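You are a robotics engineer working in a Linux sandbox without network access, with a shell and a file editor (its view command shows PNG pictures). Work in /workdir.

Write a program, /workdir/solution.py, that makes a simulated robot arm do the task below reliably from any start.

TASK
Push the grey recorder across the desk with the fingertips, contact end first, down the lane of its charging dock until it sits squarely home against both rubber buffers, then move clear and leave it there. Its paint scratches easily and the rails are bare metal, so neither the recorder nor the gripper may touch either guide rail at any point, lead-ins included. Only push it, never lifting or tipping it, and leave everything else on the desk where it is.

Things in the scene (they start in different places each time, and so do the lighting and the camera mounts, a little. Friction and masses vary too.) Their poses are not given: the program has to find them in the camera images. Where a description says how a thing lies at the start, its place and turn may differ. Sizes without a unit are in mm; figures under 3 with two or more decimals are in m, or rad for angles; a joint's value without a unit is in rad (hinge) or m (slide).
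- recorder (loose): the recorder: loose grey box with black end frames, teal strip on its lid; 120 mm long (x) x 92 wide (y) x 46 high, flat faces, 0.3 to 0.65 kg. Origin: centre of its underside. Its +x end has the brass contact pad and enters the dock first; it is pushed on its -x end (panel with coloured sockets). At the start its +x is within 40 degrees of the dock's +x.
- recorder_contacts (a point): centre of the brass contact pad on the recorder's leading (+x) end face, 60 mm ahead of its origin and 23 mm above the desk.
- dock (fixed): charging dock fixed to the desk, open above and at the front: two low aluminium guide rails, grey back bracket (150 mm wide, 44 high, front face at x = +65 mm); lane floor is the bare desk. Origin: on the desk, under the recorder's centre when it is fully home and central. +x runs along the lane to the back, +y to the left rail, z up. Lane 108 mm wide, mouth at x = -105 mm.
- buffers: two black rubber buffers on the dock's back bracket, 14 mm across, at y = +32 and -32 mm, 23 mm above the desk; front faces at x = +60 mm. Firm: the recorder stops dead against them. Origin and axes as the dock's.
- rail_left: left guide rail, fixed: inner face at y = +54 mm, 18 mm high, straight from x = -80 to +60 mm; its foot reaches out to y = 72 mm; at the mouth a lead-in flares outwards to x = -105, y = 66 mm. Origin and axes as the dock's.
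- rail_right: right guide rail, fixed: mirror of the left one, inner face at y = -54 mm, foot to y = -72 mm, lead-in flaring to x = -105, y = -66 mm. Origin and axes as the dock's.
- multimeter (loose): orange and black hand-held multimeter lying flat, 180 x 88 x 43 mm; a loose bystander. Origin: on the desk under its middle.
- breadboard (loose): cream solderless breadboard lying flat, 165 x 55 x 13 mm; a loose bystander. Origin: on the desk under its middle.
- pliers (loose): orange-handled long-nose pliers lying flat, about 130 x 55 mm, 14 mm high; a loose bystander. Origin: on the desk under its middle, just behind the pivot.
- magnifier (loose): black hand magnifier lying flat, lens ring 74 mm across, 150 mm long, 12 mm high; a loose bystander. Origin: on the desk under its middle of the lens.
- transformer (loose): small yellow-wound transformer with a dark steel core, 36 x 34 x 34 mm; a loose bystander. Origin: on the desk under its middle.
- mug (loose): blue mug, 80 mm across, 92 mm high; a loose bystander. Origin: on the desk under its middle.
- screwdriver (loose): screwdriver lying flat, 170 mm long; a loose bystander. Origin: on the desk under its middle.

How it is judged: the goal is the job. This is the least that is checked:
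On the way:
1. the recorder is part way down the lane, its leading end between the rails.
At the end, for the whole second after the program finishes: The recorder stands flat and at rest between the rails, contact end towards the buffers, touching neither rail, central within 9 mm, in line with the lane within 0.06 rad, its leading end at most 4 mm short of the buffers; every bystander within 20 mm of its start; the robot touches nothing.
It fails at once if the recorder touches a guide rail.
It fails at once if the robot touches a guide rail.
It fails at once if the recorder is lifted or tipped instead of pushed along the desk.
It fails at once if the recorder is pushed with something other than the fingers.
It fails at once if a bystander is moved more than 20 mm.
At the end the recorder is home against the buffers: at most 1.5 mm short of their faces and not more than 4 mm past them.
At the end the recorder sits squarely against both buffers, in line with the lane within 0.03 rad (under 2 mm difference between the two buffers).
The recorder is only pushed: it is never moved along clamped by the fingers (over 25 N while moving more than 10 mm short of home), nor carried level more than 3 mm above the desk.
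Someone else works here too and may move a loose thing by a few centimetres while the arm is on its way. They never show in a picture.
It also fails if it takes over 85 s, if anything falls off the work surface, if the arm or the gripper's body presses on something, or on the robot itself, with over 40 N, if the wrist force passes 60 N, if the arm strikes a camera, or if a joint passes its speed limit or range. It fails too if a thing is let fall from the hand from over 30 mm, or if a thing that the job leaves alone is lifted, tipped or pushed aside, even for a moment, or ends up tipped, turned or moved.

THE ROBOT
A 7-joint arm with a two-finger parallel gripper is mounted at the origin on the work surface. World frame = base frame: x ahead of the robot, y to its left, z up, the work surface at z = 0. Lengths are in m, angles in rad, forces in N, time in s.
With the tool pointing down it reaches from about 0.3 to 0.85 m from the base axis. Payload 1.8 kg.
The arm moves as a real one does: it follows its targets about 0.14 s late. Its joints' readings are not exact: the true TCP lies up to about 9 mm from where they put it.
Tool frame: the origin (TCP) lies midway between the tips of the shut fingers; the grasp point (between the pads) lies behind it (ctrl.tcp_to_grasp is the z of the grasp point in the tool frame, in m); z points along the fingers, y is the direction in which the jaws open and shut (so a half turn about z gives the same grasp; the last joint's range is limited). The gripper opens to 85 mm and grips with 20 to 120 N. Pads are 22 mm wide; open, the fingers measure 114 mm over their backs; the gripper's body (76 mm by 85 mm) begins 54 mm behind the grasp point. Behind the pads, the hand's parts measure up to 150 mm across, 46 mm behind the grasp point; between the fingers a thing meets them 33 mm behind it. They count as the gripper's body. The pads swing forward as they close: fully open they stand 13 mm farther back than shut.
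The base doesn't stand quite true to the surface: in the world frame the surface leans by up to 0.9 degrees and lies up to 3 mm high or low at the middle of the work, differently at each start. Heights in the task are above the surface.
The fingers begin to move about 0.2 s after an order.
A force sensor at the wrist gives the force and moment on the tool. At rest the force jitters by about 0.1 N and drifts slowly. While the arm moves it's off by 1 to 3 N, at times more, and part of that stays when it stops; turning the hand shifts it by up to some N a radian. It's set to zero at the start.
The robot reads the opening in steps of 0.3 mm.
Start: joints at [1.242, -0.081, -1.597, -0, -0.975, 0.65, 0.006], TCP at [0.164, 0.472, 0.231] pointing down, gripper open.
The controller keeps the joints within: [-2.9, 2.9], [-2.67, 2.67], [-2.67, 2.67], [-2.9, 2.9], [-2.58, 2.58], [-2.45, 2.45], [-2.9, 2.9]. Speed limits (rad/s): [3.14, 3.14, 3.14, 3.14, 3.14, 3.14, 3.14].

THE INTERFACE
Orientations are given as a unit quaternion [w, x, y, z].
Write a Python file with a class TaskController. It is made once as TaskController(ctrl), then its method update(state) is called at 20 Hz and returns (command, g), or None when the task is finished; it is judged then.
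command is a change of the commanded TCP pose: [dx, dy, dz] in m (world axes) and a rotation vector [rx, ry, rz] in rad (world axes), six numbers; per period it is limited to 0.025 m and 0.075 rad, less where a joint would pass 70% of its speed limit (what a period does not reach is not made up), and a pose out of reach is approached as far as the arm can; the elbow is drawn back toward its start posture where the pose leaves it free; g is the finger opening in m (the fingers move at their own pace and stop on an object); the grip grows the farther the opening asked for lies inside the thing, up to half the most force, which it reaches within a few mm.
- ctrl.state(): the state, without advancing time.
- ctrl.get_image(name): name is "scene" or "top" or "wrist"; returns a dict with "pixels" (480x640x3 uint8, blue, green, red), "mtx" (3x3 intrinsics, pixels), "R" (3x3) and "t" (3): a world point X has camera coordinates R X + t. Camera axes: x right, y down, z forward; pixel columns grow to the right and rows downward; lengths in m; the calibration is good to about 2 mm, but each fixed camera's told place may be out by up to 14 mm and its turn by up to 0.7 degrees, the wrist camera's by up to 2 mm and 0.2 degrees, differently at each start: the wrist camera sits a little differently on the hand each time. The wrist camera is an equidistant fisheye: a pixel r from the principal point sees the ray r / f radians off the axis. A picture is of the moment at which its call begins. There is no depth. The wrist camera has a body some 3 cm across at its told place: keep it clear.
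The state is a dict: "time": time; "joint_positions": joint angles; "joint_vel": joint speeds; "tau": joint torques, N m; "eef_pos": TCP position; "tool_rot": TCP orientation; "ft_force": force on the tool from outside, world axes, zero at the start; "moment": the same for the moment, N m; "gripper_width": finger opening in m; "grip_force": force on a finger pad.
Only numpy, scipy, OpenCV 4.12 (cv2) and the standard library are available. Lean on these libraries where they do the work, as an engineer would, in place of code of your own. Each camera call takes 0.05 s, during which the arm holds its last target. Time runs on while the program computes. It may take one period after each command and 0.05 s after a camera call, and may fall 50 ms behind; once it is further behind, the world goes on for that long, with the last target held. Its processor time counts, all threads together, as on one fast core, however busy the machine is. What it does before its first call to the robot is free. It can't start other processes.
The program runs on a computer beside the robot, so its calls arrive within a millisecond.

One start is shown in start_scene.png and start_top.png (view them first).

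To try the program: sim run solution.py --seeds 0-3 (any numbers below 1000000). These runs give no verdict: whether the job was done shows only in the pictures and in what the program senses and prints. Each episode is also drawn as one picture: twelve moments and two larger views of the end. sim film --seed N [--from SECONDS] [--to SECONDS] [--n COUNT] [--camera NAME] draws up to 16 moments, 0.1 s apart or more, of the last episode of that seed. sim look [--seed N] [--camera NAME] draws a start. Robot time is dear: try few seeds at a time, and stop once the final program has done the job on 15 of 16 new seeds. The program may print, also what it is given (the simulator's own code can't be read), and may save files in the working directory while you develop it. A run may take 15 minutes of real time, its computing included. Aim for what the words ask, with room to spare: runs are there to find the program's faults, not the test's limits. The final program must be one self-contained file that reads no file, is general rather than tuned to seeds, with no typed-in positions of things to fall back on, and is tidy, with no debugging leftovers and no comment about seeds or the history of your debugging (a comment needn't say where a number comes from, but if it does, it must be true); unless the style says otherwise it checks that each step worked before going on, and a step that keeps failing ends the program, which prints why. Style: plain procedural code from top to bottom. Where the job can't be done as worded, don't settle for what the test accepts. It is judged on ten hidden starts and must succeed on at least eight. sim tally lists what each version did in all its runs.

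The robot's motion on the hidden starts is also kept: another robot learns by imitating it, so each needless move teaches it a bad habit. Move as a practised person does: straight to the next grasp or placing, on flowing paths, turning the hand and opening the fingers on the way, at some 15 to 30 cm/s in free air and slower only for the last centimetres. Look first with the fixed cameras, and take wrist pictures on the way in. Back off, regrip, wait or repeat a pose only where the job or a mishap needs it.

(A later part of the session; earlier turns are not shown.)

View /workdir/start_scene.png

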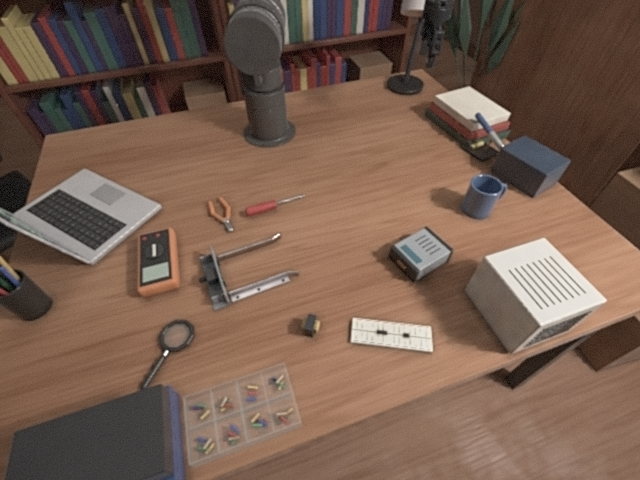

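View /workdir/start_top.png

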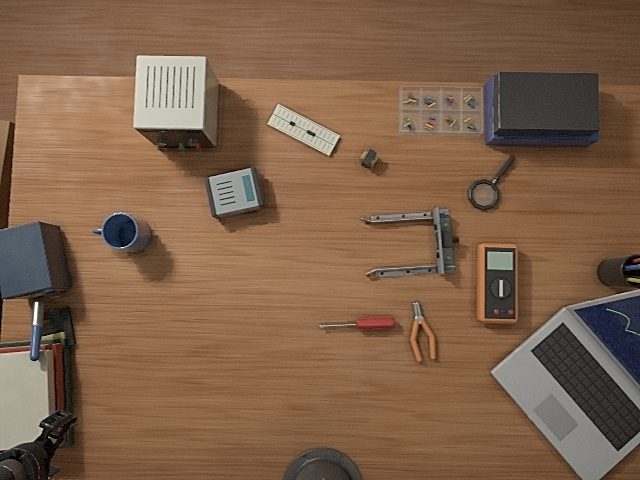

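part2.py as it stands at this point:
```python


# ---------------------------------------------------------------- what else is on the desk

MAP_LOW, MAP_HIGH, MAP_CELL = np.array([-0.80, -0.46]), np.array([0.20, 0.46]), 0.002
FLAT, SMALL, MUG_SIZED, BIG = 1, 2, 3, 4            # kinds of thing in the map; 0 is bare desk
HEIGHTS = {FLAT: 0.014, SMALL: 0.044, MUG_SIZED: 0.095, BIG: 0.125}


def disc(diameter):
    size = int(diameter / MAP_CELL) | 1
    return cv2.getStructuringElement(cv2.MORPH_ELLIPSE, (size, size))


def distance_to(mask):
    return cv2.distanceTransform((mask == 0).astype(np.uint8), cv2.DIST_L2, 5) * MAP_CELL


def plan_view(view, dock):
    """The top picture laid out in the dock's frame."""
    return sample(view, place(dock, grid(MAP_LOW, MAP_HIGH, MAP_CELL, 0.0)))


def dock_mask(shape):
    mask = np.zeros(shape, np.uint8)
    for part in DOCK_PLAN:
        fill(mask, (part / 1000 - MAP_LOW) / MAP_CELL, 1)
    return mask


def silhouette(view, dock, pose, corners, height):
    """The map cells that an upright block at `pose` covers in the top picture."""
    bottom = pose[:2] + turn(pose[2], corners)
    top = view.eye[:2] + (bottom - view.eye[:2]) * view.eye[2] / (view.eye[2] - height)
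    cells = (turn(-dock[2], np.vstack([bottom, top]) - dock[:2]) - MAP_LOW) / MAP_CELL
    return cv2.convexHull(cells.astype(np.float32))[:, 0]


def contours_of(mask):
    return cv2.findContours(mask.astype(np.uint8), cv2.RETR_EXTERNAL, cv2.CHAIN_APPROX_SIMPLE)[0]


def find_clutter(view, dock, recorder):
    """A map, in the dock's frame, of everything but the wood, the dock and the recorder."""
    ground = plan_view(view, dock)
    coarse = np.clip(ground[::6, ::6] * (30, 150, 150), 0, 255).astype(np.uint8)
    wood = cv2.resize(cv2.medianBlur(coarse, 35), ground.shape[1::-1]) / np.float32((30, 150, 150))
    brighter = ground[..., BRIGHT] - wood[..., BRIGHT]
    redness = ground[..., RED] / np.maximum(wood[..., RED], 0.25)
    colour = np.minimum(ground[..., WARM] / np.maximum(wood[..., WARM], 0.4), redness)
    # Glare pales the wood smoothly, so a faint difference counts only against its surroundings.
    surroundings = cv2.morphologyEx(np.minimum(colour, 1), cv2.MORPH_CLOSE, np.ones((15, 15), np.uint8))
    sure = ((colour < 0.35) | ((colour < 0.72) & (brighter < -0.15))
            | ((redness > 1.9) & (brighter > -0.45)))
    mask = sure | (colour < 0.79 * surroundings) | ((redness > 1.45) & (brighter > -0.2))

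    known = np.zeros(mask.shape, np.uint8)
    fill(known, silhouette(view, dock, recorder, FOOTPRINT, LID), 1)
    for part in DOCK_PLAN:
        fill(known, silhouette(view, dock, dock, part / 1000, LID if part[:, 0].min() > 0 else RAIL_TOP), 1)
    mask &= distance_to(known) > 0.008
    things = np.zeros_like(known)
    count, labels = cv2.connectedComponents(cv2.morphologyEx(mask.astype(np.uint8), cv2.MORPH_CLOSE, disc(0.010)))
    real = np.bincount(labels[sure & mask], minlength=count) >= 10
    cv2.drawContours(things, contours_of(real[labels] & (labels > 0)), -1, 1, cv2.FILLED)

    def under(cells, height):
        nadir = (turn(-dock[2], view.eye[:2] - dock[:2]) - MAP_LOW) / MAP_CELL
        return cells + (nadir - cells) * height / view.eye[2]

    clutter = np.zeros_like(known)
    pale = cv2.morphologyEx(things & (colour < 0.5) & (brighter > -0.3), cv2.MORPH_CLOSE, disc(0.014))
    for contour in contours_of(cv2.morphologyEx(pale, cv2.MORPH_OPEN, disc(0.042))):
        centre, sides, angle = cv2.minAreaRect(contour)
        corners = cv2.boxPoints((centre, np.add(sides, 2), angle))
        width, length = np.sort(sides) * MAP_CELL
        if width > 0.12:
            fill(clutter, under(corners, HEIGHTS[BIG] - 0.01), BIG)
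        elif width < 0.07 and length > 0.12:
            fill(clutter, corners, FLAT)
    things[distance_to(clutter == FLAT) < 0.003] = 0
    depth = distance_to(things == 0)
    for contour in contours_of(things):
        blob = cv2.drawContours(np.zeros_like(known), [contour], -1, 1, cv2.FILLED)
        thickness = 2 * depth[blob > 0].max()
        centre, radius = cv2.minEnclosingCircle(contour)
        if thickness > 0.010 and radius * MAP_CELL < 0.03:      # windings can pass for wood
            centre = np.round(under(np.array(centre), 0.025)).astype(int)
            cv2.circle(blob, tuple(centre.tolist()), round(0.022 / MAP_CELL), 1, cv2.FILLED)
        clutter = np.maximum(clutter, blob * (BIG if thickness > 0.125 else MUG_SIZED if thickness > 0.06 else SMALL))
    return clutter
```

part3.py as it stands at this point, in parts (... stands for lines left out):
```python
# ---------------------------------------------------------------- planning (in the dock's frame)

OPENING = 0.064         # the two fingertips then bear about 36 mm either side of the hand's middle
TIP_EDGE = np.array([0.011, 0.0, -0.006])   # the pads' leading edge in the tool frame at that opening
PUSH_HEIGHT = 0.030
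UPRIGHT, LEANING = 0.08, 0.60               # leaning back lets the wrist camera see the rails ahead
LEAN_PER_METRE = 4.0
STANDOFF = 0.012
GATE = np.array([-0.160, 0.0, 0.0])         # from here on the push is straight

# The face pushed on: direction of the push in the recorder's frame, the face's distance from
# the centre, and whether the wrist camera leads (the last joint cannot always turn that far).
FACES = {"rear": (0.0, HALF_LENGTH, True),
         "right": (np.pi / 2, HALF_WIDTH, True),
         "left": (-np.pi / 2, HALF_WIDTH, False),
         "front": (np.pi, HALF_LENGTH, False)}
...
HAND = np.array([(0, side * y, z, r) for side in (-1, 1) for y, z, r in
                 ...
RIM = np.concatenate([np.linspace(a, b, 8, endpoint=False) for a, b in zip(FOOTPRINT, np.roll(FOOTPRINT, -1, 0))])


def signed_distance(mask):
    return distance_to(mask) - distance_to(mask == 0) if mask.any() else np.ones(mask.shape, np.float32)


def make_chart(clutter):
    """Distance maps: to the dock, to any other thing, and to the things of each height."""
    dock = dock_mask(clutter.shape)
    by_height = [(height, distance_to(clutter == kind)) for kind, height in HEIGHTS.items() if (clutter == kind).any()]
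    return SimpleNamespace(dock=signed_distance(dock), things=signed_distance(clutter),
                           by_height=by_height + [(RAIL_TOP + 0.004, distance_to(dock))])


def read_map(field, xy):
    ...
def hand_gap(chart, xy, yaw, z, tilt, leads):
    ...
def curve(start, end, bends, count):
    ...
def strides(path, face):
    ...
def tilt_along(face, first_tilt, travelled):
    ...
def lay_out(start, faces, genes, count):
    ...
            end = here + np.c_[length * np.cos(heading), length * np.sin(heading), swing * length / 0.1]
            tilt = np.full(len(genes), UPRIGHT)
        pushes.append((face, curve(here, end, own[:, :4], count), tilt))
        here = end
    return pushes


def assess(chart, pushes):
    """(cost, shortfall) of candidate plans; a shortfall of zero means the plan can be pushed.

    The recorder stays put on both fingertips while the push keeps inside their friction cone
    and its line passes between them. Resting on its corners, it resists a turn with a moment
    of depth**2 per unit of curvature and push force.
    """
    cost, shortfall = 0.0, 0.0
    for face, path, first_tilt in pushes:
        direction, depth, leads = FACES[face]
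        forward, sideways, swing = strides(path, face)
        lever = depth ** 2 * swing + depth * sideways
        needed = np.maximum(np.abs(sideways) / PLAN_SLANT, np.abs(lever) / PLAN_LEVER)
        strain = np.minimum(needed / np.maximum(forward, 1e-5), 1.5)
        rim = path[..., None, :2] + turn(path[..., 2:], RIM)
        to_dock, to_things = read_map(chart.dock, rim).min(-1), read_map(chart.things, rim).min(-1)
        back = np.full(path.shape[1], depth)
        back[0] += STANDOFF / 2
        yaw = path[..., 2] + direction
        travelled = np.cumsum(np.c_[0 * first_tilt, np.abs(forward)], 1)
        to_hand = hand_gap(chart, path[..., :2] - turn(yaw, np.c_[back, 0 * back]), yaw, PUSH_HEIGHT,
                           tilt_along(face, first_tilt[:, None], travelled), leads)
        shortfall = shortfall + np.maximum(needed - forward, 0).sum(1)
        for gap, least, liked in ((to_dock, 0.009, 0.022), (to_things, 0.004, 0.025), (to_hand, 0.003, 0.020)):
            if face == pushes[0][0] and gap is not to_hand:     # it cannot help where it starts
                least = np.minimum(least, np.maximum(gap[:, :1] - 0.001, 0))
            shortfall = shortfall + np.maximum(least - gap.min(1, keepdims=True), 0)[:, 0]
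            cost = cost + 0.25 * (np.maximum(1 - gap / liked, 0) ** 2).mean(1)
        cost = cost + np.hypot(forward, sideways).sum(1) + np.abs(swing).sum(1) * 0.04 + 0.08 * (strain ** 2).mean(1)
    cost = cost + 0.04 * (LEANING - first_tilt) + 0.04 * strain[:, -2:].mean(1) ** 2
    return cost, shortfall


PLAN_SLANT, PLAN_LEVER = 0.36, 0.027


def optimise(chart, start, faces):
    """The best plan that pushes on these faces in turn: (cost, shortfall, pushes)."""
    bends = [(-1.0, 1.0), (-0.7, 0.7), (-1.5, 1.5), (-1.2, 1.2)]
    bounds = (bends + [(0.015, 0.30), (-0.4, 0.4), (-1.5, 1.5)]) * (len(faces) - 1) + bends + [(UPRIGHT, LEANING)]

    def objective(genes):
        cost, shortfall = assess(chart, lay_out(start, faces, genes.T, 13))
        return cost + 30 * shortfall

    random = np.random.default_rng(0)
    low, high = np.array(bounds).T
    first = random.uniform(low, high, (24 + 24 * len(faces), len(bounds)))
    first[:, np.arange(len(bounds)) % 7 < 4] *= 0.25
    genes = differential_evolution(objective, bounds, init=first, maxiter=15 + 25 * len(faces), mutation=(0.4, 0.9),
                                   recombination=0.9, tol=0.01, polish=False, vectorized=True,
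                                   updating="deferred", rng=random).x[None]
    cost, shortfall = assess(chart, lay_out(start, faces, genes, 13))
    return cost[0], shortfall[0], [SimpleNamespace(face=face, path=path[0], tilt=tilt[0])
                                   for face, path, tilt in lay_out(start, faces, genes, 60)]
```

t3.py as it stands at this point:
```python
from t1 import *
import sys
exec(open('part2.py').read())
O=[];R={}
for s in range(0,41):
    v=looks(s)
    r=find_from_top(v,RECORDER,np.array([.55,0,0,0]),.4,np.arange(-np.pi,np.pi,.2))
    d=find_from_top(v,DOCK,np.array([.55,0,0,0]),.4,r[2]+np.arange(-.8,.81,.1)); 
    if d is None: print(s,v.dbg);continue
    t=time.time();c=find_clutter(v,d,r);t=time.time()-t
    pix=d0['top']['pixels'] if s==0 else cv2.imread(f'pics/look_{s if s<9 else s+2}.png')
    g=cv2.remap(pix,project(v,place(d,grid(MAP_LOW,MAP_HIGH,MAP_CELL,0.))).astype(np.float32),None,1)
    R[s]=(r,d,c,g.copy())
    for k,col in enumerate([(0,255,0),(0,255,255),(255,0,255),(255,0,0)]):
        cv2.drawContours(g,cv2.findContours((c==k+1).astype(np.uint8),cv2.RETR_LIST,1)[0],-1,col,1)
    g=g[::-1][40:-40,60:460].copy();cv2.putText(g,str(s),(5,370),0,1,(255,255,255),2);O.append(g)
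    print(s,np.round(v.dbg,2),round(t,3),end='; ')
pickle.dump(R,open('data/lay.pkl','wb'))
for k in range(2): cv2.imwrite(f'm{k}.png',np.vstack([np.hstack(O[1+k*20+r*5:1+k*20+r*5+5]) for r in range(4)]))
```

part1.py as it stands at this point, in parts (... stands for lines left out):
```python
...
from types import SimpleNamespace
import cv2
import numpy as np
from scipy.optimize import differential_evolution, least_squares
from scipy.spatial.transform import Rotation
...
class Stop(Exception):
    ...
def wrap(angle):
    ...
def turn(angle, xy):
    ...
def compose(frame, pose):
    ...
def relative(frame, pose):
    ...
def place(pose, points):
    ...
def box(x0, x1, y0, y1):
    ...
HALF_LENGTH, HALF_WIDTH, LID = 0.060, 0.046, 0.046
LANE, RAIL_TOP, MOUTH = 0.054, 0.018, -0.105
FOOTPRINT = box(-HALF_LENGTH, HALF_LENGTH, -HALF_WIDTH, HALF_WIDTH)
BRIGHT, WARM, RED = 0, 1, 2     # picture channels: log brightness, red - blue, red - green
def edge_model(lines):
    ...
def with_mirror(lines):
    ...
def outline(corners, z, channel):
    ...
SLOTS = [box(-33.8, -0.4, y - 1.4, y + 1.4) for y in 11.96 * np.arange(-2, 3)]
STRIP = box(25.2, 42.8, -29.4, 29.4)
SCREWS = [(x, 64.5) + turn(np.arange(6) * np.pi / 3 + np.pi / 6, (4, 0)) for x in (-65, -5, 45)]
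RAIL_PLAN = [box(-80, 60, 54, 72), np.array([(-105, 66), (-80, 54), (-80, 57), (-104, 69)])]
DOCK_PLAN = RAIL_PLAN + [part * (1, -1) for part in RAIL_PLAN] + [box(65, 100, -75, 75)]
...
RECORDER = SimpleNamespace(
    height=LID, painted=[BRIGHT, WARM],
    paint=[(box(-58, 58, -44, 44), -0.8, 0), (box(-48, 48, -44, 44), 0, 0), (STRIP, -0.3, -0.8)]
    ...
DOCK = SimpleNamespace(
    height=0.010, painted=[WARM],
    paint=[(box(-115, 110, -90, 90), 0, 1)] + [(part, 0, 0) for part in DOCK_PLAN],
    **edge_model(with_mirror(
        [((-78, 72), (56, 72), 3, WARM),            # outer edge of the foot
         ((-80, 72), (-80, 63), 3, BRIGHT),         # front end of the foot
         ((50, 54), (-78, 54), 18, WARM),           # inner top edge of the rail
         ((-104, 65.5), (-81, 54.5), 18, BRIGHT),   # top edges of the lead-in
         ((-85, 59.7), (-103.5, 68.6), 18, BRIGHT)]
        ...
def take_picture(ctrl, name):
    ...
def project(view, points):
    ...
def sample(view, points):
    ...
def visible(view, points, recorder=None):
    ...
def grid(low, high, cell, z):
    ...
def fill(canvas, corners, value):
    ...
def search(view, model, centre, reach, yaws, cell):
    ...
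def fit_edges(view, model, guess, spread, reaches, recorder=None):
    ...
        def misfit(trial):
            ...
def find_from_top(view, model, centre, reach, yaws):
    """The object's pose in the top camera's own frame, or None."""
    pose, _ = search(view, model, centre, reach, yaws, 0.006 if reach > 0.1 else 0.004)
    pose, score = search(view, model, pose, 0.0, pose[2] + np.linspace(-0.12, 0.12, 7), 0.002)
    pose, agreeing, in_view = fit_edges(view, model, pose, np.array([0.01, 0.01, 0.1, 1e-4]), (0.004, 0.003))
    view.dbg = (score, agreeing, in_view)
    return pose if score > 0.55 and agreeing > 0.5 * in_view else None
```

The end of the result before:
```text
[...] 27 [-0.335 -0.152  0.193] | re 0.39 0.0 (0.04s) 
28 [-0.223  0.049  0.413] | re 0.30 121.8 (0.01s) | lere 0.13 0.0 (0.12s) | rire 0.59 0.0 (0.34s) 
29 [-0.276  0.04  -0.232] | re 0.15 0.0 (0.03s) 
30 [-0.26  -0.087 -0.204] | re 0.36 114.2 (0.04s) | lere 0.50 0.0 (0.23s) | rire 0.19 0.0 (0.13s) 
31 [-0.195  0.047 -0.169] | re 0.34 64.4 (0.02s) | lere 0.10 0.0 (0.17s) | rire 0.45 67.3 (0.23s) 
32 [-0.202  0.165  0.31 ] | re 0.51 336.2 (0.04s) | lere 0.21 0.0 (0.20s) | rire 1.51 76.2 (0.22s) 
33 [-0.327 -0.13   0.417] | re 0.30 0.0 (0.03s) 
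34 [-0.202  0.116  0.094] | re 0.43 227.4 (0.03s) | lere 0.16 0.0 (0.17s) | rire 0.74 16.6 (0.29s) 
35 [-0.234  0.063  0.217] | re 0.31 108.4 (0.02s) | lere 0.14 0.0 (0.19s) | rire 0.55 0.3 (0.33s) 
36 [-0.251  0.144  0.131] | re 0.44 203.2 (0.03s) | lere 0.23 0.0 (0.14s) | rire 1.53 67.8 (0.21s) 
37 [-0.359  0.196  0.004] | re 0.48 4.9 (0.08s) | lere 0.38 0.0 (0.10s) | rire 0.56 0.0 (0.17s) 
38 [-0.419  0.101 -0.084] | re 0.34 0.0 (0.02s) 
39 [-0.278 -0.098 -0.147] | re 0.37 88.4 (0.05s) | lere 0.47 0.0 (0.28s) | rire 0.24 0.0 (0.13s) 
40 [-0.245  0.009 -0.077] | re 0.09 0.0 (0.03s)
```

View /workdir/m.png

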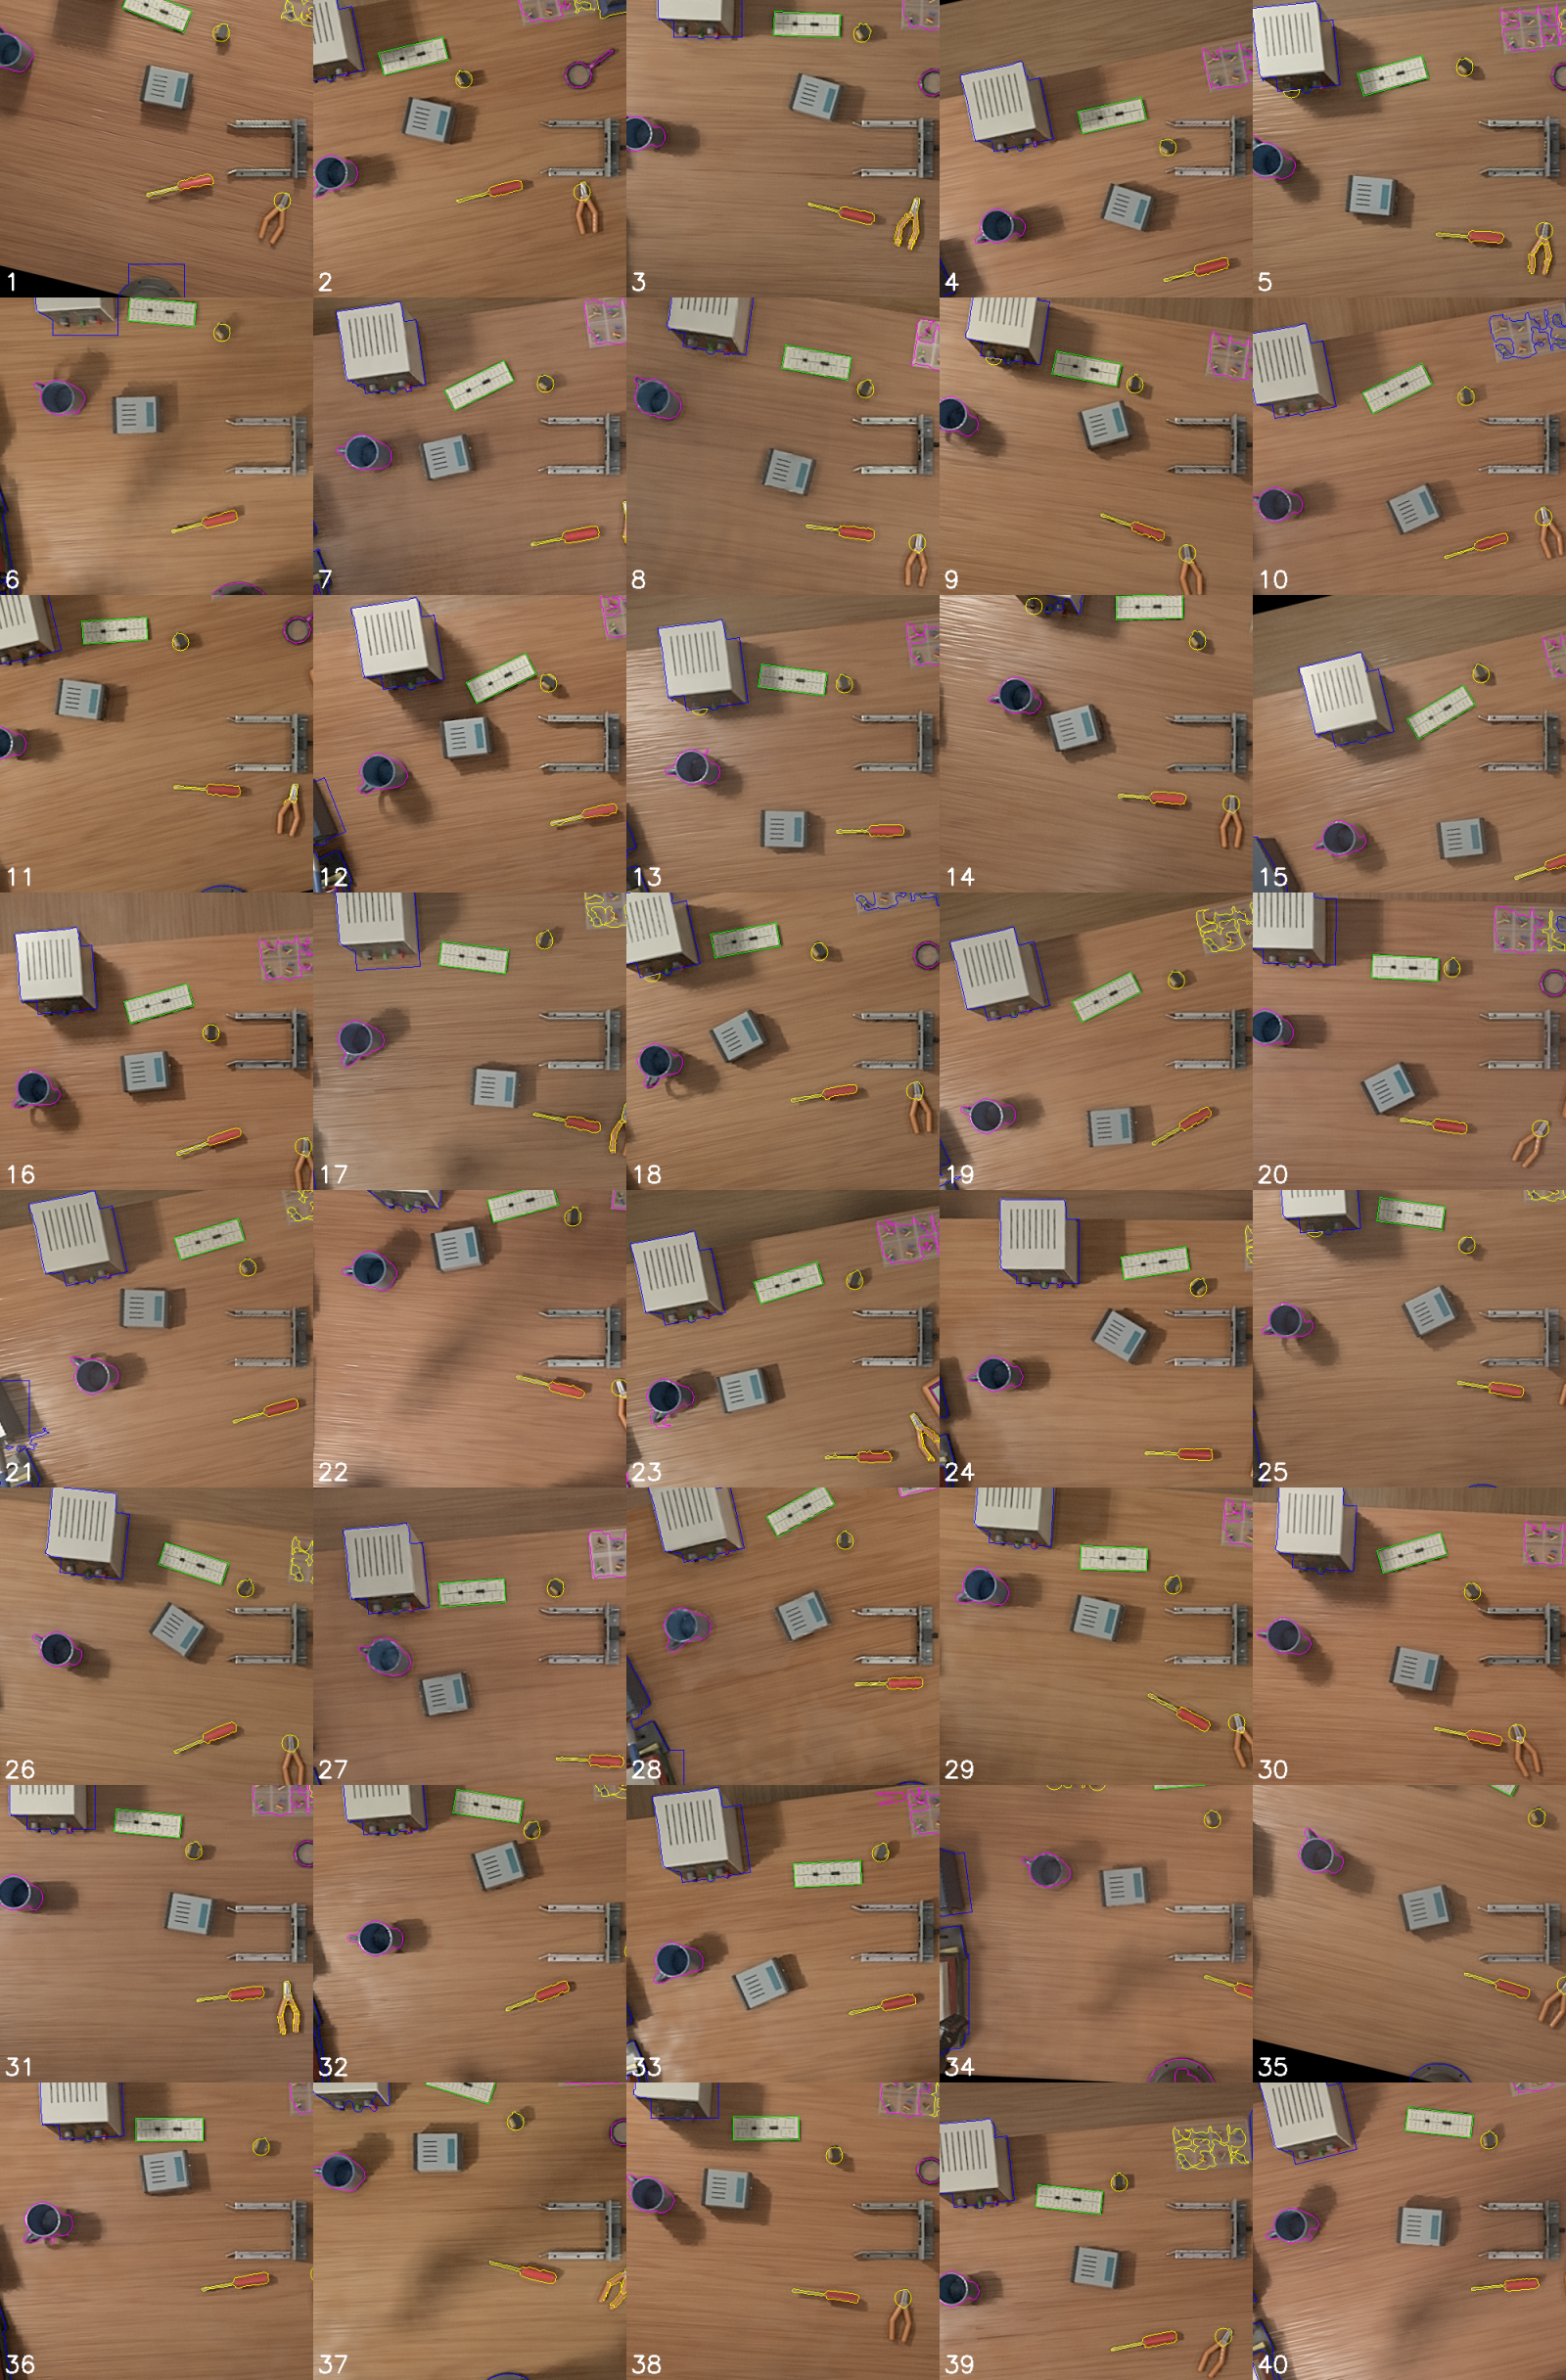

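```bash
cd /workdir; python3 - <<'E'
s=open('part2.py').read()
s=s.replace('''def find_clutter(view, dock, recorder):
    """A map, in the dock's frame, of everything but the wood, the dock and the recorder."""
    ground = plan_view(view, dock)
    coarse = np.clip(ground[::6, ::6] * (30, 150, 150), 0, 255).astype(np.uint8)
    wood = cv2.resize(cv2.medianBlur(coarse, 35), ground.shape[1::-1]) / np.float32((30, 150, 150))
''','''def bare_wood(ground):
    """How the desk would look with nothing on it."""
    scale = np.float32((30, 150, 150))
    coarse = np.clip(ground[::6, ::6] * scale, 0, 255).astype(np.uint8)
    return cv2.resize(cv2.medianBlur(coarse, 35), ground.shape[1::-1]) / scale


def find_clutter(view, wood, dock, recorder):
    """A map, in the dock's frame, of everything but the wood, the dock and the recorder."""
    ground = plan_view(view, dock)
''')
s+='''

def arm_cover(view, dock, state):
    """The map cells that the arm may hide in the top picture."""
    tcp = state["eef_pos"]
    axis = Rotation.from_quat(state["tool_rot"], scalar_first=True).apply([0, 0, -1])
    outward = turn(state["joint_positions"][0], (1, 0))
    joints = [(tcp, 0.08), (tcp + 0.15 * axis, 0.12), (tcp + 0.40 * axis, 0.11),
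              (np.r_[0.40 * outward, 0.65], 0.11), (np.array([0, 0, 0.55]), 0.15), (np.zeros(3), 0.12)]
    ring = turn(np.linspace(0, 2 * np.pi, 12, endpoint=False), (1, 0))
    cover = np.zeros(np.round((MAP_HIGH - MAP_LOW) / MAP_CELL).astype(int)[::-1], np.uint8)
    for pair in zip(joints, joints[1:]):
        points = np.vstack([view.eye[:2] + (centre[:2] + radius * ring - view.eye[:2])
                            * view.eye[2] / (view.eye[2] - centre[2]) for centre, radius in pair])
        fill(cover, cv2.convexHull(cells_of(dock, points).astype(np.float32))[:, 0], 1)
    return cover
'''
s=s.replace('''def silhouette(''','''def cells_of(dock, xy):
    return (turn(-dock[2], xy - dock[:2]) - MAP_LOW) / MAP_CELL


def silhouette(''')
s=s.replace('''    cells = (turn(-dock[2], np.vstack([bottom, top]) - dock[:2]) - MAP_LOW) / MAP_CELL
    return cv2.convexHull(cells.astype(np.float32))[:, 0]''','''    return cv2.convexHull(cells_of(dock, np.vstack([bottom, top])).astype(np.float32))[:, 0]''')
s=s.replace('''        nadir = (turn(-dock[2], view.eye[:2] - dock[:2]) - MAP_LOW) / MAP_CELL
        return cells + (nadir - cells)''','''        return cells + (cells_of(dock, view.eye[:2]) - cells)''')
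open('part2.py','w').write(s)

s=open('part3.py').read()
s=s.replace("PLAN_SLANT, PLAN_LEVER = 0.36, 0.027\n\n\n","")
s=s.replace("GATE = np","""PLAN_SLANT, PLAN_LEVER = 0.36, 0.027        # what a plan may ask of the fingertips (see assess)
STEER_SLANT, STEER_LEVER = 0.52, 0.036      # and what the steering may
GATE = np""")
s=s.replace("def make_chart(clutter):","def make_chart(clutter, base):").replace("SimpleNamespace(dock=signed","SimpleNamespace(base=base, dock=signed")
s=s.replace("def assess(chart, pushes):","def assess(chart, pushes, caution):")
s=s.replace("needed = np.maximum(","needed = caution * np.maximum(")
s=s.replace('''        to_hand = hand_gap(chart, path[..., :2] - turn(yaw, np.c_[back, 0 * back]), yaw, PUSH_HEIGHT,
                           tilt_along(face, first_tilt[:, None], travelled), leads)
        shortfall = shortfall + np.maximum(needed - forward, 0).sum(1)
''','''        tips = path[..., :2] - turn(yaw, np.c_[back, 0 * back])
        tilt = tilt_along(face, first_tilt[:, None], travelled)
        to_hand = hand_gap(chart, tips, yaw, PUSH_HEIGHT, tilt, leads)
        outward = tips - chart.base
        twist = np.abs(wrap(np.arctan2(outward[..., 1], outward[..., 0]) - yaw - (0 if leads else np.pi)))
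        shortfall = (shortfall + np.maximum(needed - forward, 0).sum(1)
                     + np.maximum(np.hypot(outward[..., 0], outward[..., 1]) - REACH, 0).max(1)
                     + 0.05 * np.maximum(caution * (twist + tilt * np.sin(twist)) - TWIST, 0).max(1))
''')
s=s.replace("np.maximum(least - gap.min","np.maximum(caution * least - gap.min")
s=s.replace("STANDOFF = 0.012","STANDOFF = 0.008\nREACH, TWIST = 0.83, 2.85                   # how far the arm reaches and its last joint turns")
s=s.replace("back[0] += STANDOFF / 2","back[0] += STANDOFF")
a=s.index('def optimise')
s=s[:a]+'''def make_plan(chart, start, faces, genes, caution):
    cost, shortfall = assess(chart, lay_out(start, faces, genes[None], 13), caution)
    _, path, tilt = lay_out(start, faces, genes[None], 60)[0]
    return SimpleNamespace(faces=faces, genes=genes, cost=cost[0], works=shortfall[0] < 0.001,
                           face=faces[0], path=path[0], tilt=tilt[0])


def optimise(chart, start, faces, caution):
    """The best plan that pushes on these faces in turn."""
    bends = [(-1.0, 1.0), (-0.7, 0.7), (-1.5, 1.5), (-1.2, 1.2)]
    bounds = (bends + [(0.015, 0.30), (-0.4, 0.4), (-1.5, 1.5)]) * (len(faces) - 1) + bends + [(UPRIGHT, LEANING)]

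    def objective(genes):
        cost, shortfall = assess(chart, lay_out(start, faces, genes.T, 13), caution)
        return cost + 30 * shortfall

    random = np.random.default_rng(0)
    low, high = np.array(bounds).T
    first = random.uniform(low, high, (24 + 24 * len(faces), len(bounds)))
    first[:, np.arange(len(bounds)) % 7 < 4] *= 0.25
    best = differential_evolution(objective, bounds, init=first, maxiter=15 + 25 * len(faces), mutation=(0.4, 0.9),
                                  recombination=0.9, tol=0.01, polish=False, vectorized=True,
                                  updating="deferred", rng=random)
    return make_plan(chart, start, faces, best.x, caution)


def in_lane(pose):
    return pose[0] > GATE[0] - 0.012 and abs(pose[1]) < 0.010 and abs(pose[2]) < 0.08


def choose_plan(chart, start):
    """The simplest plan that works, pushing on the rear panel alone wherever that will do."""
    if in_lane(start):
        return SimpleNamespace(faces=("rear",), genes=None, face="rear", tilt=LEANING,
                               path=np.array([(min(start[0], -0.002) - 0.01, 0, 0), (min(start[0], -0.002), 0, 0)]))
    lane = (RIM + np.linspace((GATE[0] + 0.03, 0), (0, 0), 14)[:, None])
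    if read_map(chart.things, lane).min() < 0:
        raise Stop("something lies in the dock's lane, and the recorder cannot pass without moving it")
    near, far = ("left", "right") if start[1] > 0 else ("right", "left")
    choices = [([("rear",)], 1.0), ([("rear",)], 0.9), ([(near, "rear")] + [(far, "rear")] * (abs(start[1]) < 0.03), 1.0),
               ([(near, "rear"), (far, "rear")], 0.9),
               ([("rear", near, "rear"), (near, far, "rear"), (far, near, "rear")], 0.9),
               ([("front", "rear"), ("front", near, "rear"), (near, "front", "rear")], 0.9)]
    for sequences, caution in choices:
        plans = [plan for plan in (optimise(chart, start, faces, caution) for faces in sequences) if plan.works]
        if plans:
            return min(plans, key=lambda plan: plan.cost)
    raise Stop("found no way to push the recorder into the lane without touching something else")
'''
s=s.replace("[(far, \"rear\")] * (abs(start[1]) < 0.03)","[(far, \"rear\")] * int(abs(start[1]) < 0.03)")
open('part3.py','w').write(s)
s=open('part1.py').read()
s=s.replace("find_from_top","find_from_afar").replace("in the top camera's own frame","in a fixed camera's own frame").replace("    view.dbg = (score, agreeing, in_view)\n","    print('afar', round(score, 2), agreeing, in_view)  #DBG\n").replace("agreeing > 0.5 * in_view","agreeing > 0.35 * in_view")
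open('part1.py','w').write(s)
E
cat > part4.py <<'E'


# ---------------------------------------------------------------- moving the arm
# A tool pose is (x, y, z, azimuth, tilt): the TCP, the side on which the wrist camera sits,
# and how far the fingers point that way.

LAG = 0.16


def tool_rotation(tool):
    return Rotation.from_euler("ZYX", [tool[3], -tool[4], np.pi])


def measured_tool(state):
    azimuth, pitch, _ = Rotation.from_quat(state["tool_rot"], scalar_first=True).as_euler("ZYX")
    return np.r_[state["eef_pos"], azimuth, -pitch]


def tool_for(hand, leads):
    """The tool pose for a hand pose, its azimuth within the last joint's range."""
    side = 1 if leads else -1
    outward = np.arctan2(hand[1], hand[0])
    tool = np.r_[hand[[0, 1, 3]], outward + wrap(hand[2] + (0 if leads else np.pi) - outward), side * hand[4]]
    tool[:3] -= tool_rotation(tool).apply(TIP_EDGE * (side, 1, 1))
    return tool


def fingertips(tool, leads):
    """The planar pose of the fingertips' leading edge."""
    edge = tool[:3] + tool_rotation(tool).apply(TIP_EDGE * (1 if leads else -1, 1, 1))
    return np.r_[edge[:2], tool[3] + (0 if leads else np.pi)]


def limited(vector, most):
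    return vector * min(1.0, most / max(np.linalg.norm(vector), 1e-12))


def move_to(rig, tool, trim=True):
    """Send one command towards `tool`, and return the time since the one before.

    While the arm moves slowly, what it lacks of its earlier targets is trimmed away.
    """
    now = rig.ctrl.state()
    period = np.clip(now["time"] - rig.times[-1], 0.05, 0.10)
    old = rig.targets[-1]
    step = tool - old
    step *= min(1.0, 0.022 / max(np.linalg.norm(step[:3]), 1e-9), 0.072 / max(np.linalg.norm(step[3:]), 1e-9))
    command = np.r_[step[:3], (tool_rotation(old + step) * tool_rotation(old).inv()).as_rotvec()]
    if trim and np.linalg.norm(step[:3]) < 0.07 * period and np.linalg.norm(step[3:]) < 0.3 * period:
        due = np.array([np.interp(now["time"] - LAG + period / 2, rig.times, column) for column in np.array(rig.targets).T])
        behind = due[:3] - now["eef_pos"]
        unturned = (tool_rotation(due) * Rotation.from_quat(now["tool_rot"], scalar_first=True).inv()).as_rotvec()
        command += 1.5 * period * np.r_[behind - limited(behind, 0.001), unturned - limited(unturned, 0.004)]
    rig.times, rig.targets = rig.times[-11:] + [now["time"]], rig.targets[-11:] + [old + step]
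    LOG.append(dict(now, cmd=old + step, sent=command, rec=rig.recorder.copy(), dock=rig.dock.copy(), phase=rig.phase))  #DBG
    yield command, OPENING
    return period


def bezier(points, u):
    u = np.asarray(u)[..., None]
    return (1 - u) ** 3 * points[0] + 3 * u * (1 - u) ** 2 * points[1] + 3 * u ** 2 * (1 - u) * points[2] + u ** 3 * points[3]


def ease(share, ramp_up, ramp_down):
    """Progress from 0 to 1 at a steady rate between two ramps, given as shares of the time."""
    times = np.linspace(0, 1, 101)
    rate = np.minimum(1, np.minimum(times / ramp_up, (1 - times) / ramp_down))
    done = np.r_[0, np.cumsum(rate[1:] + rate[:-1])]
    return np.interp(share, times, done / done[-1])


# ---------------------------------------------------------------- keeping track of things

def survey(ctrl):
    """Find everything with the fixed cameras."""
    for _ in range(3):
        top = take_picture(ctrl, "top")
        below = np.r_[top.eye[:2] - top.R[2, :2] * top.eye[2] / top.R[2, 2], 0, 0]
        recorder = find_from_afar(top, RECORDER, below, 0.4, np.arange(-np.pi, np.pi, 0.2))
        dock = None if recorder is None else find_from_afar(top, DOCK, below, 0.4, recorder[2] + np.linspace(-0.9, 0.9, 19))
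        if dock is not None:
            break
    else:
        raise Stop("the top camera does not show the " + ("recorder" if recorder is None else "dock"))
    from_scene = find_from_afar(take_picture(ctrl, "scene"), RECORDER, recorder, 0.06, recorder[2] + np.array([-0.1, 0, 0.1]))
    wood = bare_wood(plan_view(top, dock))
    clutter = find_clutter(top, wood, dock, recorder)
    return SimpleNamespace(
        ctrl=ctrl, recorder=recorder, dock=dock, top_dock=dock, wood=wood, clutter=clutter,
        chart=make_chart(clutter, relative(dock, np.zeros(3))[:2]),
        first_seen={"top": recorder, "scene": from_scene}, registered=False, dock_sightings=0, pressing=False,
        phase="",  #DBG
    )


def register(rig):
    """Carry the dock over into the arm's frame, by way of the recorder just seen from the wrist."""
    place_in_dock = relative(rig.top_dock, rig.first_seen["top"])
    for name, before in rig.first_seen.items():
        if before is not None:
            now = find_from_afar(take_picture(rig.ctrl, name), RECORDER, before, 0.07,
                                 rig.recorder[2] + np.array([-0.1, 0, 0.1]))
            if now is not None:
                print("register", name, relative(before, now))  #DBG
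                place_in_dock = compose(place_in_dock, relative(before, now))
                break
    if not rig.dock_sightings:
        rig.dock = np.r_[compose(rig.recorder, relative(place_in_dock, np.zeros(3))), rig.recorder[3]]
    rig.registered = True


def refresh_chart(rig):
    """Chart the desk anew where the top camera sees it past the arm and the recorder."""
    state = rig.ctrl.state()
    top = take_picture(rig.ctrl, "top")
    recorder = compose(rig.top_dock, relative(rig.dock, rig.recorder))
    fresh = find_clutter(top, rig.wood, rig.top_dock, recorder)
    hidden = arm_cover(top, rig.top_dock, state)
    fill(hidden, silhouette(top, rig.top_dock, recorder, 1.3 * FOOTPRINT, LID), 1)
    _, labels = cv2.connectedComponents((hidden | (fresh > 0)).astype(np.uint8))
    hidden = np.isin(labels, np.unique(labels[hidden > 0]))
    SHOTS.append(("clutter", rig.clutter, fresh, hidden, top.pixels))  #DBG
    rig.clutter = np.where(hidden, rig.clutter, fresh)
    rig.chart = make_chart(rig.clutter, rig.chart.base)


def share_in_view(view, model, pose, recorder=None):
    return visible(view, place(pose, model.points), recorder).mean()


def track_recorder(view, guess, fresh):
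    """The recorder's pose in a wrist picture, or None; a `fresh` guess is good to a few mm."""
    spread = np.array([0.004, 0.004, 0.04, 0.004])
    for searched in (False, True)[0 if fresh else 1:]:
        if searched:
            if share_in_view(view, RECORDER, guess) < 0.7:
                return None
            guess, _ = search(view, RECORDER, guess, 0.07, guess[2] + np.linspace(-0.6, 0.6, 9), 0.004)
            guess, _ = search(view, RECORDER, guess, 0.0, guess[2] + np.linspace(-0.1, 0.1, 5), 0.002)
        pose, agreeing, in_view = fit_edges(view, RECORDER, guess, spread, (0.0045, 0.003, 0.002))
        FITS.append((view.time, "rec", searched, agreeing, in_view, pose))  #DBG
        if agreeing > max(45, 0.72 * in_view):
            return pose
    return None


def track_dock(rig, view):
    """Improve the dock's pose from a wrist picture that shows part of both rails."""
    guess = rig.dock.copy()
    if not rig.dock_sightings:
        guess[3] = rig.recorder[3]
    seen = visible(view, place(guess, DOCK.points), rig.recorder)
    if min((seen & (DOCK.points[:, 1] > 0)).sum(), (seen & (DOCK.points[:, 1] < 0)).sum()) < 16:
        return
    if not rig.dock_sightings and seen.mean() > 0.7:
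        guess, _ = search(view, DOCK, guess, 0.03, guess[2:3], 0.002)
    reaches = (0.004, 0.002) if rig.dock_sightings > 2 else (0.009, 0.005, 0.002)
    pose, agreeing, in_view = fit_edges(view, DOCK, guess, np.array([0.003, 0.003, 0.004, 0.002]), reaches, rig.recorder)
    FITS.append((view.time, "dock", rig.dock_sightings, agreeing, in_view, pose))  #DBG
    if agreeing > 0.6 * in_view:
        rig.dock_sightings += 1
        rig.dock = rig.dock + max(0.35, 1 / rig.dock_sightings) * (pose - rig.dock)


def look(rig, fresh=True):
    """Take a wrist picture and update the poses; tells whether the recorder was seen."""
    view = take_picture(rig.ctrl, "wrist")
    pose = track_recorder(view, rig.recorder, fresh and rig.registered)
    if pose is not None:
        rig.recorder = np.r_[pose[:3], (pose[3] + rig.recorder[3]) / 2 if rig.registered else pose[3]]
        if not rig.registered:
            register(rig)
            return True
    if rig.registered:
        track_dock(rig, view)
    return pose is not None


# ---------------------------------------------------------------- the steps of the job

def standoff_tool(rig, plan):
    """The tool pose just short of the face to be pushed."""
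    direction, depth, leads = FACES[plan.face]
    tips = compose(compose(rig.recorder, (0, 0, direction)), (-depth - STANDOFF, 0, 0))
    return tool_for(np.r_[tips, rig.recorder[3] + PUSH_HEIGHT, plan.tilt], leads)


def plan_route(rig, goal, plan):
    """The lowest clear curve to `goal`, as tool poses at even times, and the time it takes."""
    start = rig.targets[-1]
    direction, _, leads = FACES[plan.face]
    backward = np.r_[turn(rig.recorder[2] + direction, (-1, 0)), 0]
    low = start[2] < rig.recorder[3] + LID + 0.015
    away = np.r_[start[:2] - rig.recorder[:2], 0] / np.linalg.norm(start[:2] - rig.recorder[:2])
    distance = np.linalg.norm(goal[:3] - start[:3])
    shares, u = np.linspace(0, 1, 81), np.linspace(0, 1, 101)
    routes = []
    for rise, lean in ((1.0, 0.35), (1.0, 0.0), (1.5, 0.0), (2.0, 0.0)):
        height = rise * (0.11 if low else np.clip(0.4 * distance, 0.03, 0.20))
        leave = height * (UP + lean * away) if low else 0.35 * (goal[:3] - start[:3]) * (1, 1, 0)
        line = bezier([start[:3], start[:3] + leave, goal[:3] + height * (UP + lean * backward), goal[:3]], u)
        along = np.r_[0, np.cumsum(np.linalg.norm(np.diff(line, axis=0), axis=1))]
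        wait, turning = 0.3 * low, np.linalg.norm(goal[3:] - start[3:]) / TURN_RATE + 0.5
        duration = max(along[-1] / TRAVEL_SPEED + 0.9, wait + turning + 0.8)
        turning = max(turning, duration - wait - 1.4)
        progress = along[-1] * ease(shares, 0.5 / duration, min(1.3 / duration, 0.65))
        turned = ease((shares * duration - wait) / turning, 0.5 / max(turning, 1), 0.5 / max(turning, 1))
        tools = np.c_[np.array([np.interp(progress, along, column) for column in line.T]).T,
                      start[3:] + turned[:, None] * (goal[3:] - start[3:])]
        tips = np.array([relative(rig.dock, fingertips(tool, True)) for tool in tools[::2]])
        gaps = hand_gap(rig.chart, tips[:, :2], tips[:, 2], tools[::2, 2:3] - rig.recorder[3] + 0.006, tools[::2, 4], True)
        routes.append((gaps.min(), tools, duration))
        if gaps.min() > min(0.02, gaps[0] - 0.002, gaps[-1] - 0.002):
            break
    print("route", [round(r[0], 3) for r in routes], round(duration, 2))  #DBG
    return max(routes, key=lambda route: route[0])[1:]


UP = np.array([0.0, 0.0, 1.0])
TRAVEL_SPEED, TURN_RATE = 0.26, 1.3


def approach(rig, plan):
    """Fly to the face to be pushed, looking on the way in.

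    Returns the plan, fitted to where the recorder really is, or None if it no longer works.
    """
    rig.phase = "approach"  #DBG
    first_goal = standoff_tool(rig, plan)
    tools, duration = plan_route(rig, first_goal, plan)
    times = np.linspace(0, duration, len(tools))
    last_high = times[np.nonzero(tools[:, 2] >= min(first_goal[2] + 0.045, tools[:, 2].max()))[0][-1]]
    correction, clock, pace, period = np.zeros(5), 0.0, 1.0, 0.05
    seen_at, charted, held = -np.inf, False, 0.0
    while clock < duration:
        now = rig.ctrl.state()["time"]
        turn_rate = np.linalg.norm(rig.targets[-1][3:] - rig.targets[-2][3:]) / period
        if turn_rate < 0.65 and clock > max(duration - 1.7, 0.4 * duration):
            if seen_at > now - 0.3 and not charted and clock > last_high - 0.3:
                refresh_chart(rig)
                charted = True
            elif look(rig, fresh=seen_at > now - 0.4):
                seen_at = now
                if plan.genes is not None:
                    plan = make_plan(rig.chart, relative(rig.dock, rig.recorder), plan.faces, plan.genes, 0.75)
                    if not plan.works:
                        print("plan broke", relative(rig.dock, rig.recorder))  #DBG
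                        return None
        lacking = standoff_tool(rig, plan) - first_goal - correction
        correction += np.r_[limited(0.6 * lacking[:3], 0.10 * period), limited(0.6 * lacking[3:], 0.5 * period)]

        # The fingers go down beside the recorder only once it is seen and they are lined up.
        ready = seen_at > -np.inf and np.linalg.norm(lacking[:3]) < 0.005 + 0.03 * max(0, last_high - clock)
        go = ready or clock < last_high - 0.15
        pace = np.clip(pace + (4 if go else -4) * period, 0, 1)
        held += 0 if go else period
        if held > 2.5:
            raise Stop("the wrist camera does not find the recorder where it should be")
        clock += pace * period
        period = yield from move_to(rig, np.array([np.interp(clock, times, column) for column in tools.T]) + correction)
    return plan


def steer(path, face, pose, stride):
    """The next (forward, sideways, turn) that keeps the recorder on the path, and the way left."""
    direction, depth, _ = FACES[face]
    forward, sideways, swing = strides(path, face)
    along = np.r_[0, np.cumsum(np.maximum(forward, 1e-6))]
    nearest = np.argmin(np.linalg.norm(path[:, :2] - pose[:2], axis=1))
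    here = along[nearest] + turn(-path[nearest, 2] - direction, pose[:2] - path[nearest, :2])[0]
    wanted, then = (np.array([np.interp(s, along, column) for column in path.T]) for s in (here, here + 0.01))
    error = relative(pose + (0, 0, direction), wanted + (0, 0, direction))
    _, drift, bend = (value[0] / 0.01 for value in strides(np.array([wanted, then]), face))
    slant = np.clip(drift + error[1] / 0.025, -STEER_SLANT, STEER_SLANT)
    bend += error[2] / 0.030
    excess = max(1.0, abs(depth ** 2 * bend + depth * slant) / STEER_LEVER)
    return stride * np.array([1, slant / excess, bend / excess]), along[-1] - here, error


def push(rig, plan):
    """Push along the plan's first path, or on down the lane if it is the last one.

    Returns None when done, or else the reason for breaking off.
    """
    rig.phase = "push"  #DBG
    direction, depth, leads = FACES[plan.face]
    final = len(plan.faces) == 1
    path = np.vstack([plan.path, np.linspace(plan.path[-1], (0, 0, 0), 60)[1:]]) if final else plan.path
    tips, tilt = fingertips(rig.targets[-1], leads), abs(rig.targets[-1][4])
    height = rig.recorder[3]
    held = np.array([depth, 0.0, 0.0])      # the recorder as seen from the fingertips
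    travelled, speed, period, unseen = -STANDOFF, 0.02, 0.10, 0
    rest = rig.ctrl.state()["ft_force"]
    while True:
        state = rig.ctrl.state()
        actual = fingertips(measured_tool(state), leads)
        if relative(actual, rig.recorder)[0] < held[0] + 0.001:
            rig.recorder = np.r_[compose(actual, held - (0, 0, direction)), rig.recorder[3]]
        if look(rig):
            seen = relative(actual, rig.recorder + (0, 0, direction, 0))
            held += 0.5 * (seen - held) * (travelled > 0.012, 1, 1)
            unseen = 0
        else:
            unseen += leads
        real = relative(rig.dock, rig.recorder)
        pose = relative(rig.dock, compose(tips, (held[0], held[1], -direction)))
        stride, left, error = steer(path, plan.face, pose, speed * period)
        LOG[-1].update(held=held.copy(), error=error, real=real, stride=stride)  #DBG

        if unseen > 5:
            return "lost sight of the recorder"
        if abs(held[1]) > 0.012 or (travelled > 0.05 and abs(held[2]) > 0.15):
            return "the recorder slipped on the fingertips"
        if abs(error[1]) > 0.015:
            return "the recorder strayed from its path"
        if np.linalg.norm(state["ft_force"] - rest) > 16:
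            return "the recorder met something on the way"
        if read_map(rig.chart.dock, (real[:2] + turn(real[2], RIM))[None]).min() < 0.003 and real[0] < -0.01:
            return "the recorder came too near a rail"
        if final and real[0] + HALF_LENGTH > MOUTH + 0.005 and rig.dock_sightings < 2:
            return "the wrist camera does not show the rails"
        if left < (SEATING if final else 0.001):
            return None

        if travelled < 0:
            stride = stride * (1, 0, 0)
        tips = compose(compose(compose(tips, (held[0], held[1], 0)), stride), (-held[0], -held[1], 0))
        travelled += stride[0]
        tilt += np.clip(tilt_along(plan.face, plan.tilt, max(travelled, 0)) - tilt, 0, 0.35 * period)
        height += np.clip(rig.recorder[3] - height, -0.02 * stride[0], 0.02 * stride[0])
        period = yield from move_to(rig, tool_for(np.r_[tips, height + PUSH_HEIGHT, tilt], leads))

        cruise = PUSH_SPEED if not final or pose[0] < GATE[0] - 0.03 else LANE_SPEED
        speed = min(speed + 0.15 * period, max(cruise, speed - 0.1 * period),
                    0.035 if travelled < 0.004 else np.inf,
                    0.55 * stride[0] / max(abs(stride[2]), 1e-9),
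                    np.sqrt(CREEP_SPEED ** 2 + 0.2 * max(left - stride[0] - (SEATING if final else 0), 0)))


PUSH_SPEED, LANE_SPEED, CREEP_SPEED = 0.10, 0.06, 0.012
SEATING = 0.006


def seat(rig):
    """Creep on until the wrist feels the buffers; tells whether it did."""
    rig.phase = "seat"  #DBG
    ahead = np.r_[turn(rig.dock[2], (1, 0)), 0, 0, 0]
    sliding = np.median([force @ ahead[:3] for force in rig.forces[-6:]])
    for _ in range(int((SEATING + 0.010) / (CREEP_SPEED * 0.05))):
        yield from move_to(rig, rig.targets[-1] + CREEP_SPEED * 0.05 * ahead, trim=False)
        if sliding - rig.ctrl.state()["ft_force"] @ ahead[:3] > 5:
            return True
    return False


def withdraw(rig, face, rise):
    """Take the fingertips off the face, backwards first and then upwards."""
    rig.phase = "withdraw"  #DBG
    start = rig.targets[-1]
    backward = np.r_[turn(fingertips(start, FACES[face][2])[2], (-1, 0)), 0]
    if rise:
        points = [0 * UP, 0.025 * backward, 0.03 * backward + 0.3 * rise * UP, 0.035 * backward + rise * UP]
    else:
        points = np.linspace(0 * UP, 0.004 * backward, 4)
    for share in np.linspace(0, 1, 21 if rise else 4)[1:]:
        yield from move_to(rig, start + np.r_[bezier(points, ease(share, 0.4, 0.35)), 0, 0], trim=False)


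def is_home(rig):
    """Look whether the recorder stands square against the buffers."""
    rig.dock_sightings = 0
    if not look(rig) or not rig.dock_sightings:
        return False
    x, y, yaw = relative(rig.dock, rig.recorder)
    print(f"recorder in the dock: {1000 * x:+.1f} mm along, {1000 * y:+.1f} mm across, {yaw:+.3f} rad")
    return x > -0.003 and abs(y) < 0.007 and abs(yaw) < 0.025


def dock_recorder(ctrl):
    rig = survey(ctrl)
    plan = choose_plan(rig.chart, relative(rig.dock, rig.recorder))
    state = ctrl.state()
    rig.times, rig.targets = [state["time"] - 0.1, state["time"] - 0.05], [measured_tool(state)] * 2
    rig.forces = [state["ft_force"]]
    trouble = "the recorder kept being moved"
    for attempt in range(8):
        if attempt:
            plan = choose_plan(rig.chart, relative(rig.dock, rig.recorder))
        print("%.2f" % ctrl.state()["time"], plan.faces, relative(rig.dock, rig.recorder), "->", plan.path[-1], "tilt %.2f" % plan.tilt)  #DBG
        plan = yield from approach(rig, plan)
        if plan is None:
            continue
        print("%.2f" % ctrl.state()["time"], "push", relative(rig.dock, rig.recorder), rig.recorder)  #DBG
        problem = yield from push(rig, plan)
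        print("%.2f" % ctrl.state()["time"], "pushed", problem, relative(rig.dock, rig.recorder), rig.dock_sightings)  #DBG
        if problem is None and len(plan.faces) == 1:
            felt = yield from seat(rig)
            rig.recorder = np.r_[compose(rig.dock, relative(rig.dock, rig.recorder) * (0, 1, 1)), rig.recorder[3]]
            yield from withdraw(rig, plan.face, 0.07)
            if is_home(rig) and felt:
                print("done: the recorder is home")
                return
            problem = "the recorder did not come to rest against the buffers"
        else:
            yield from withdraw(rig, plan.face, 0)
        if problem:
            trouble = problem
            print("trying again:", problem)
        if ctrl.state()["time"] > 65:
            break
    yield from withdraw(rig, "rear", 0.07)
    raise Stop(trouble)


class TaskController:
    def __init__(self, ctrl):
        self.steps = dock_recorder(ctrl)

    def update(self, state):
        try:
            return next(self.steps, None)
        except Stop as reason:
            print("stopped:", reason)
            return None
E
sed -i 's/^    rig.times, rig.targets = rig.times\[-11:\].*/&\n    rig.forces = rig.forces[-11:] + [now["ft_force"]]/' part4.py
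cat > dbg_tail.py <<'E'

import pickle, time as _t
np.set_printoptions(precision=4, suppress=True)
LOG, FITS, SHOTS = [], [], []
_tp = take_picture
def take_picture(ctrl, name):
    t = ctrl.state()['time']
    class W:
        def get_image(s, n):
            s.im = ctrl.get_image(n); return s.im
    w = W(); v = _tp(w, name); v.time = t; v.pixels = w.im['pixels']
    SHOTS.append((name, t, w.im))
    return v
_TC = TaskController
class TaskController(_TC):
    def update(self, state):
        try:
            r = _TC.update(self, state)
        except Exception:
            import traceback; print(traceback.format_exc()); r = None
        if r is None:
            f = 'data/run_%d.pkl' % int(_t.time() * 10 % 1e7); print(f)
            pickle.dump((LOG, FITS, SHOTS), open(f, 'wb'))
        return r
E
cat > build.sh <<'E'
cat part1.py part2.py part3.py part4.py > all.py
cat all.py dbg_tail.py > dev.py
grep -v '#DBG' all.py > solution.py
E
sh build.sh; sim run dev.py --seeds 6
```

```text
seed 6: ran (11.73 s, 0.23 s of it while the program computed)
  peaks (forces smoothed over 0.04 s; joint_speed as a share of its limit): {'wrist_N': 10.03, 'joint_speed': 0.36}
  printed:
    afar 0.82 123 166
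    afar 0.94 171 192
    afar 0.56 48 166
    0.28 ('rear',) [-0.3269  0.0781  0.0276] -> [-0.16  0.    0.  ] tilt 0.29
    route [np.float64(0.011)] 3.5
    afar 0.8 124 166
    register top [ 0.0007 -0.0001 -0.0058]
    3.92 push [-0.3264  0.078   0.0195] [ 0.5325  0.2178 -1.6083 -0.0014]
    9.07 pushed None [-0.0048 -0.0006  0.0119] 29
    recorder in the dock: -1.7 mm along, -1.0 mm across, +0.013 rad
    done: the recorder is home
    data/run_2152304.pkl
seed 6 drawn, picture: /workdir/pics/film_3_6.png
1 run
```

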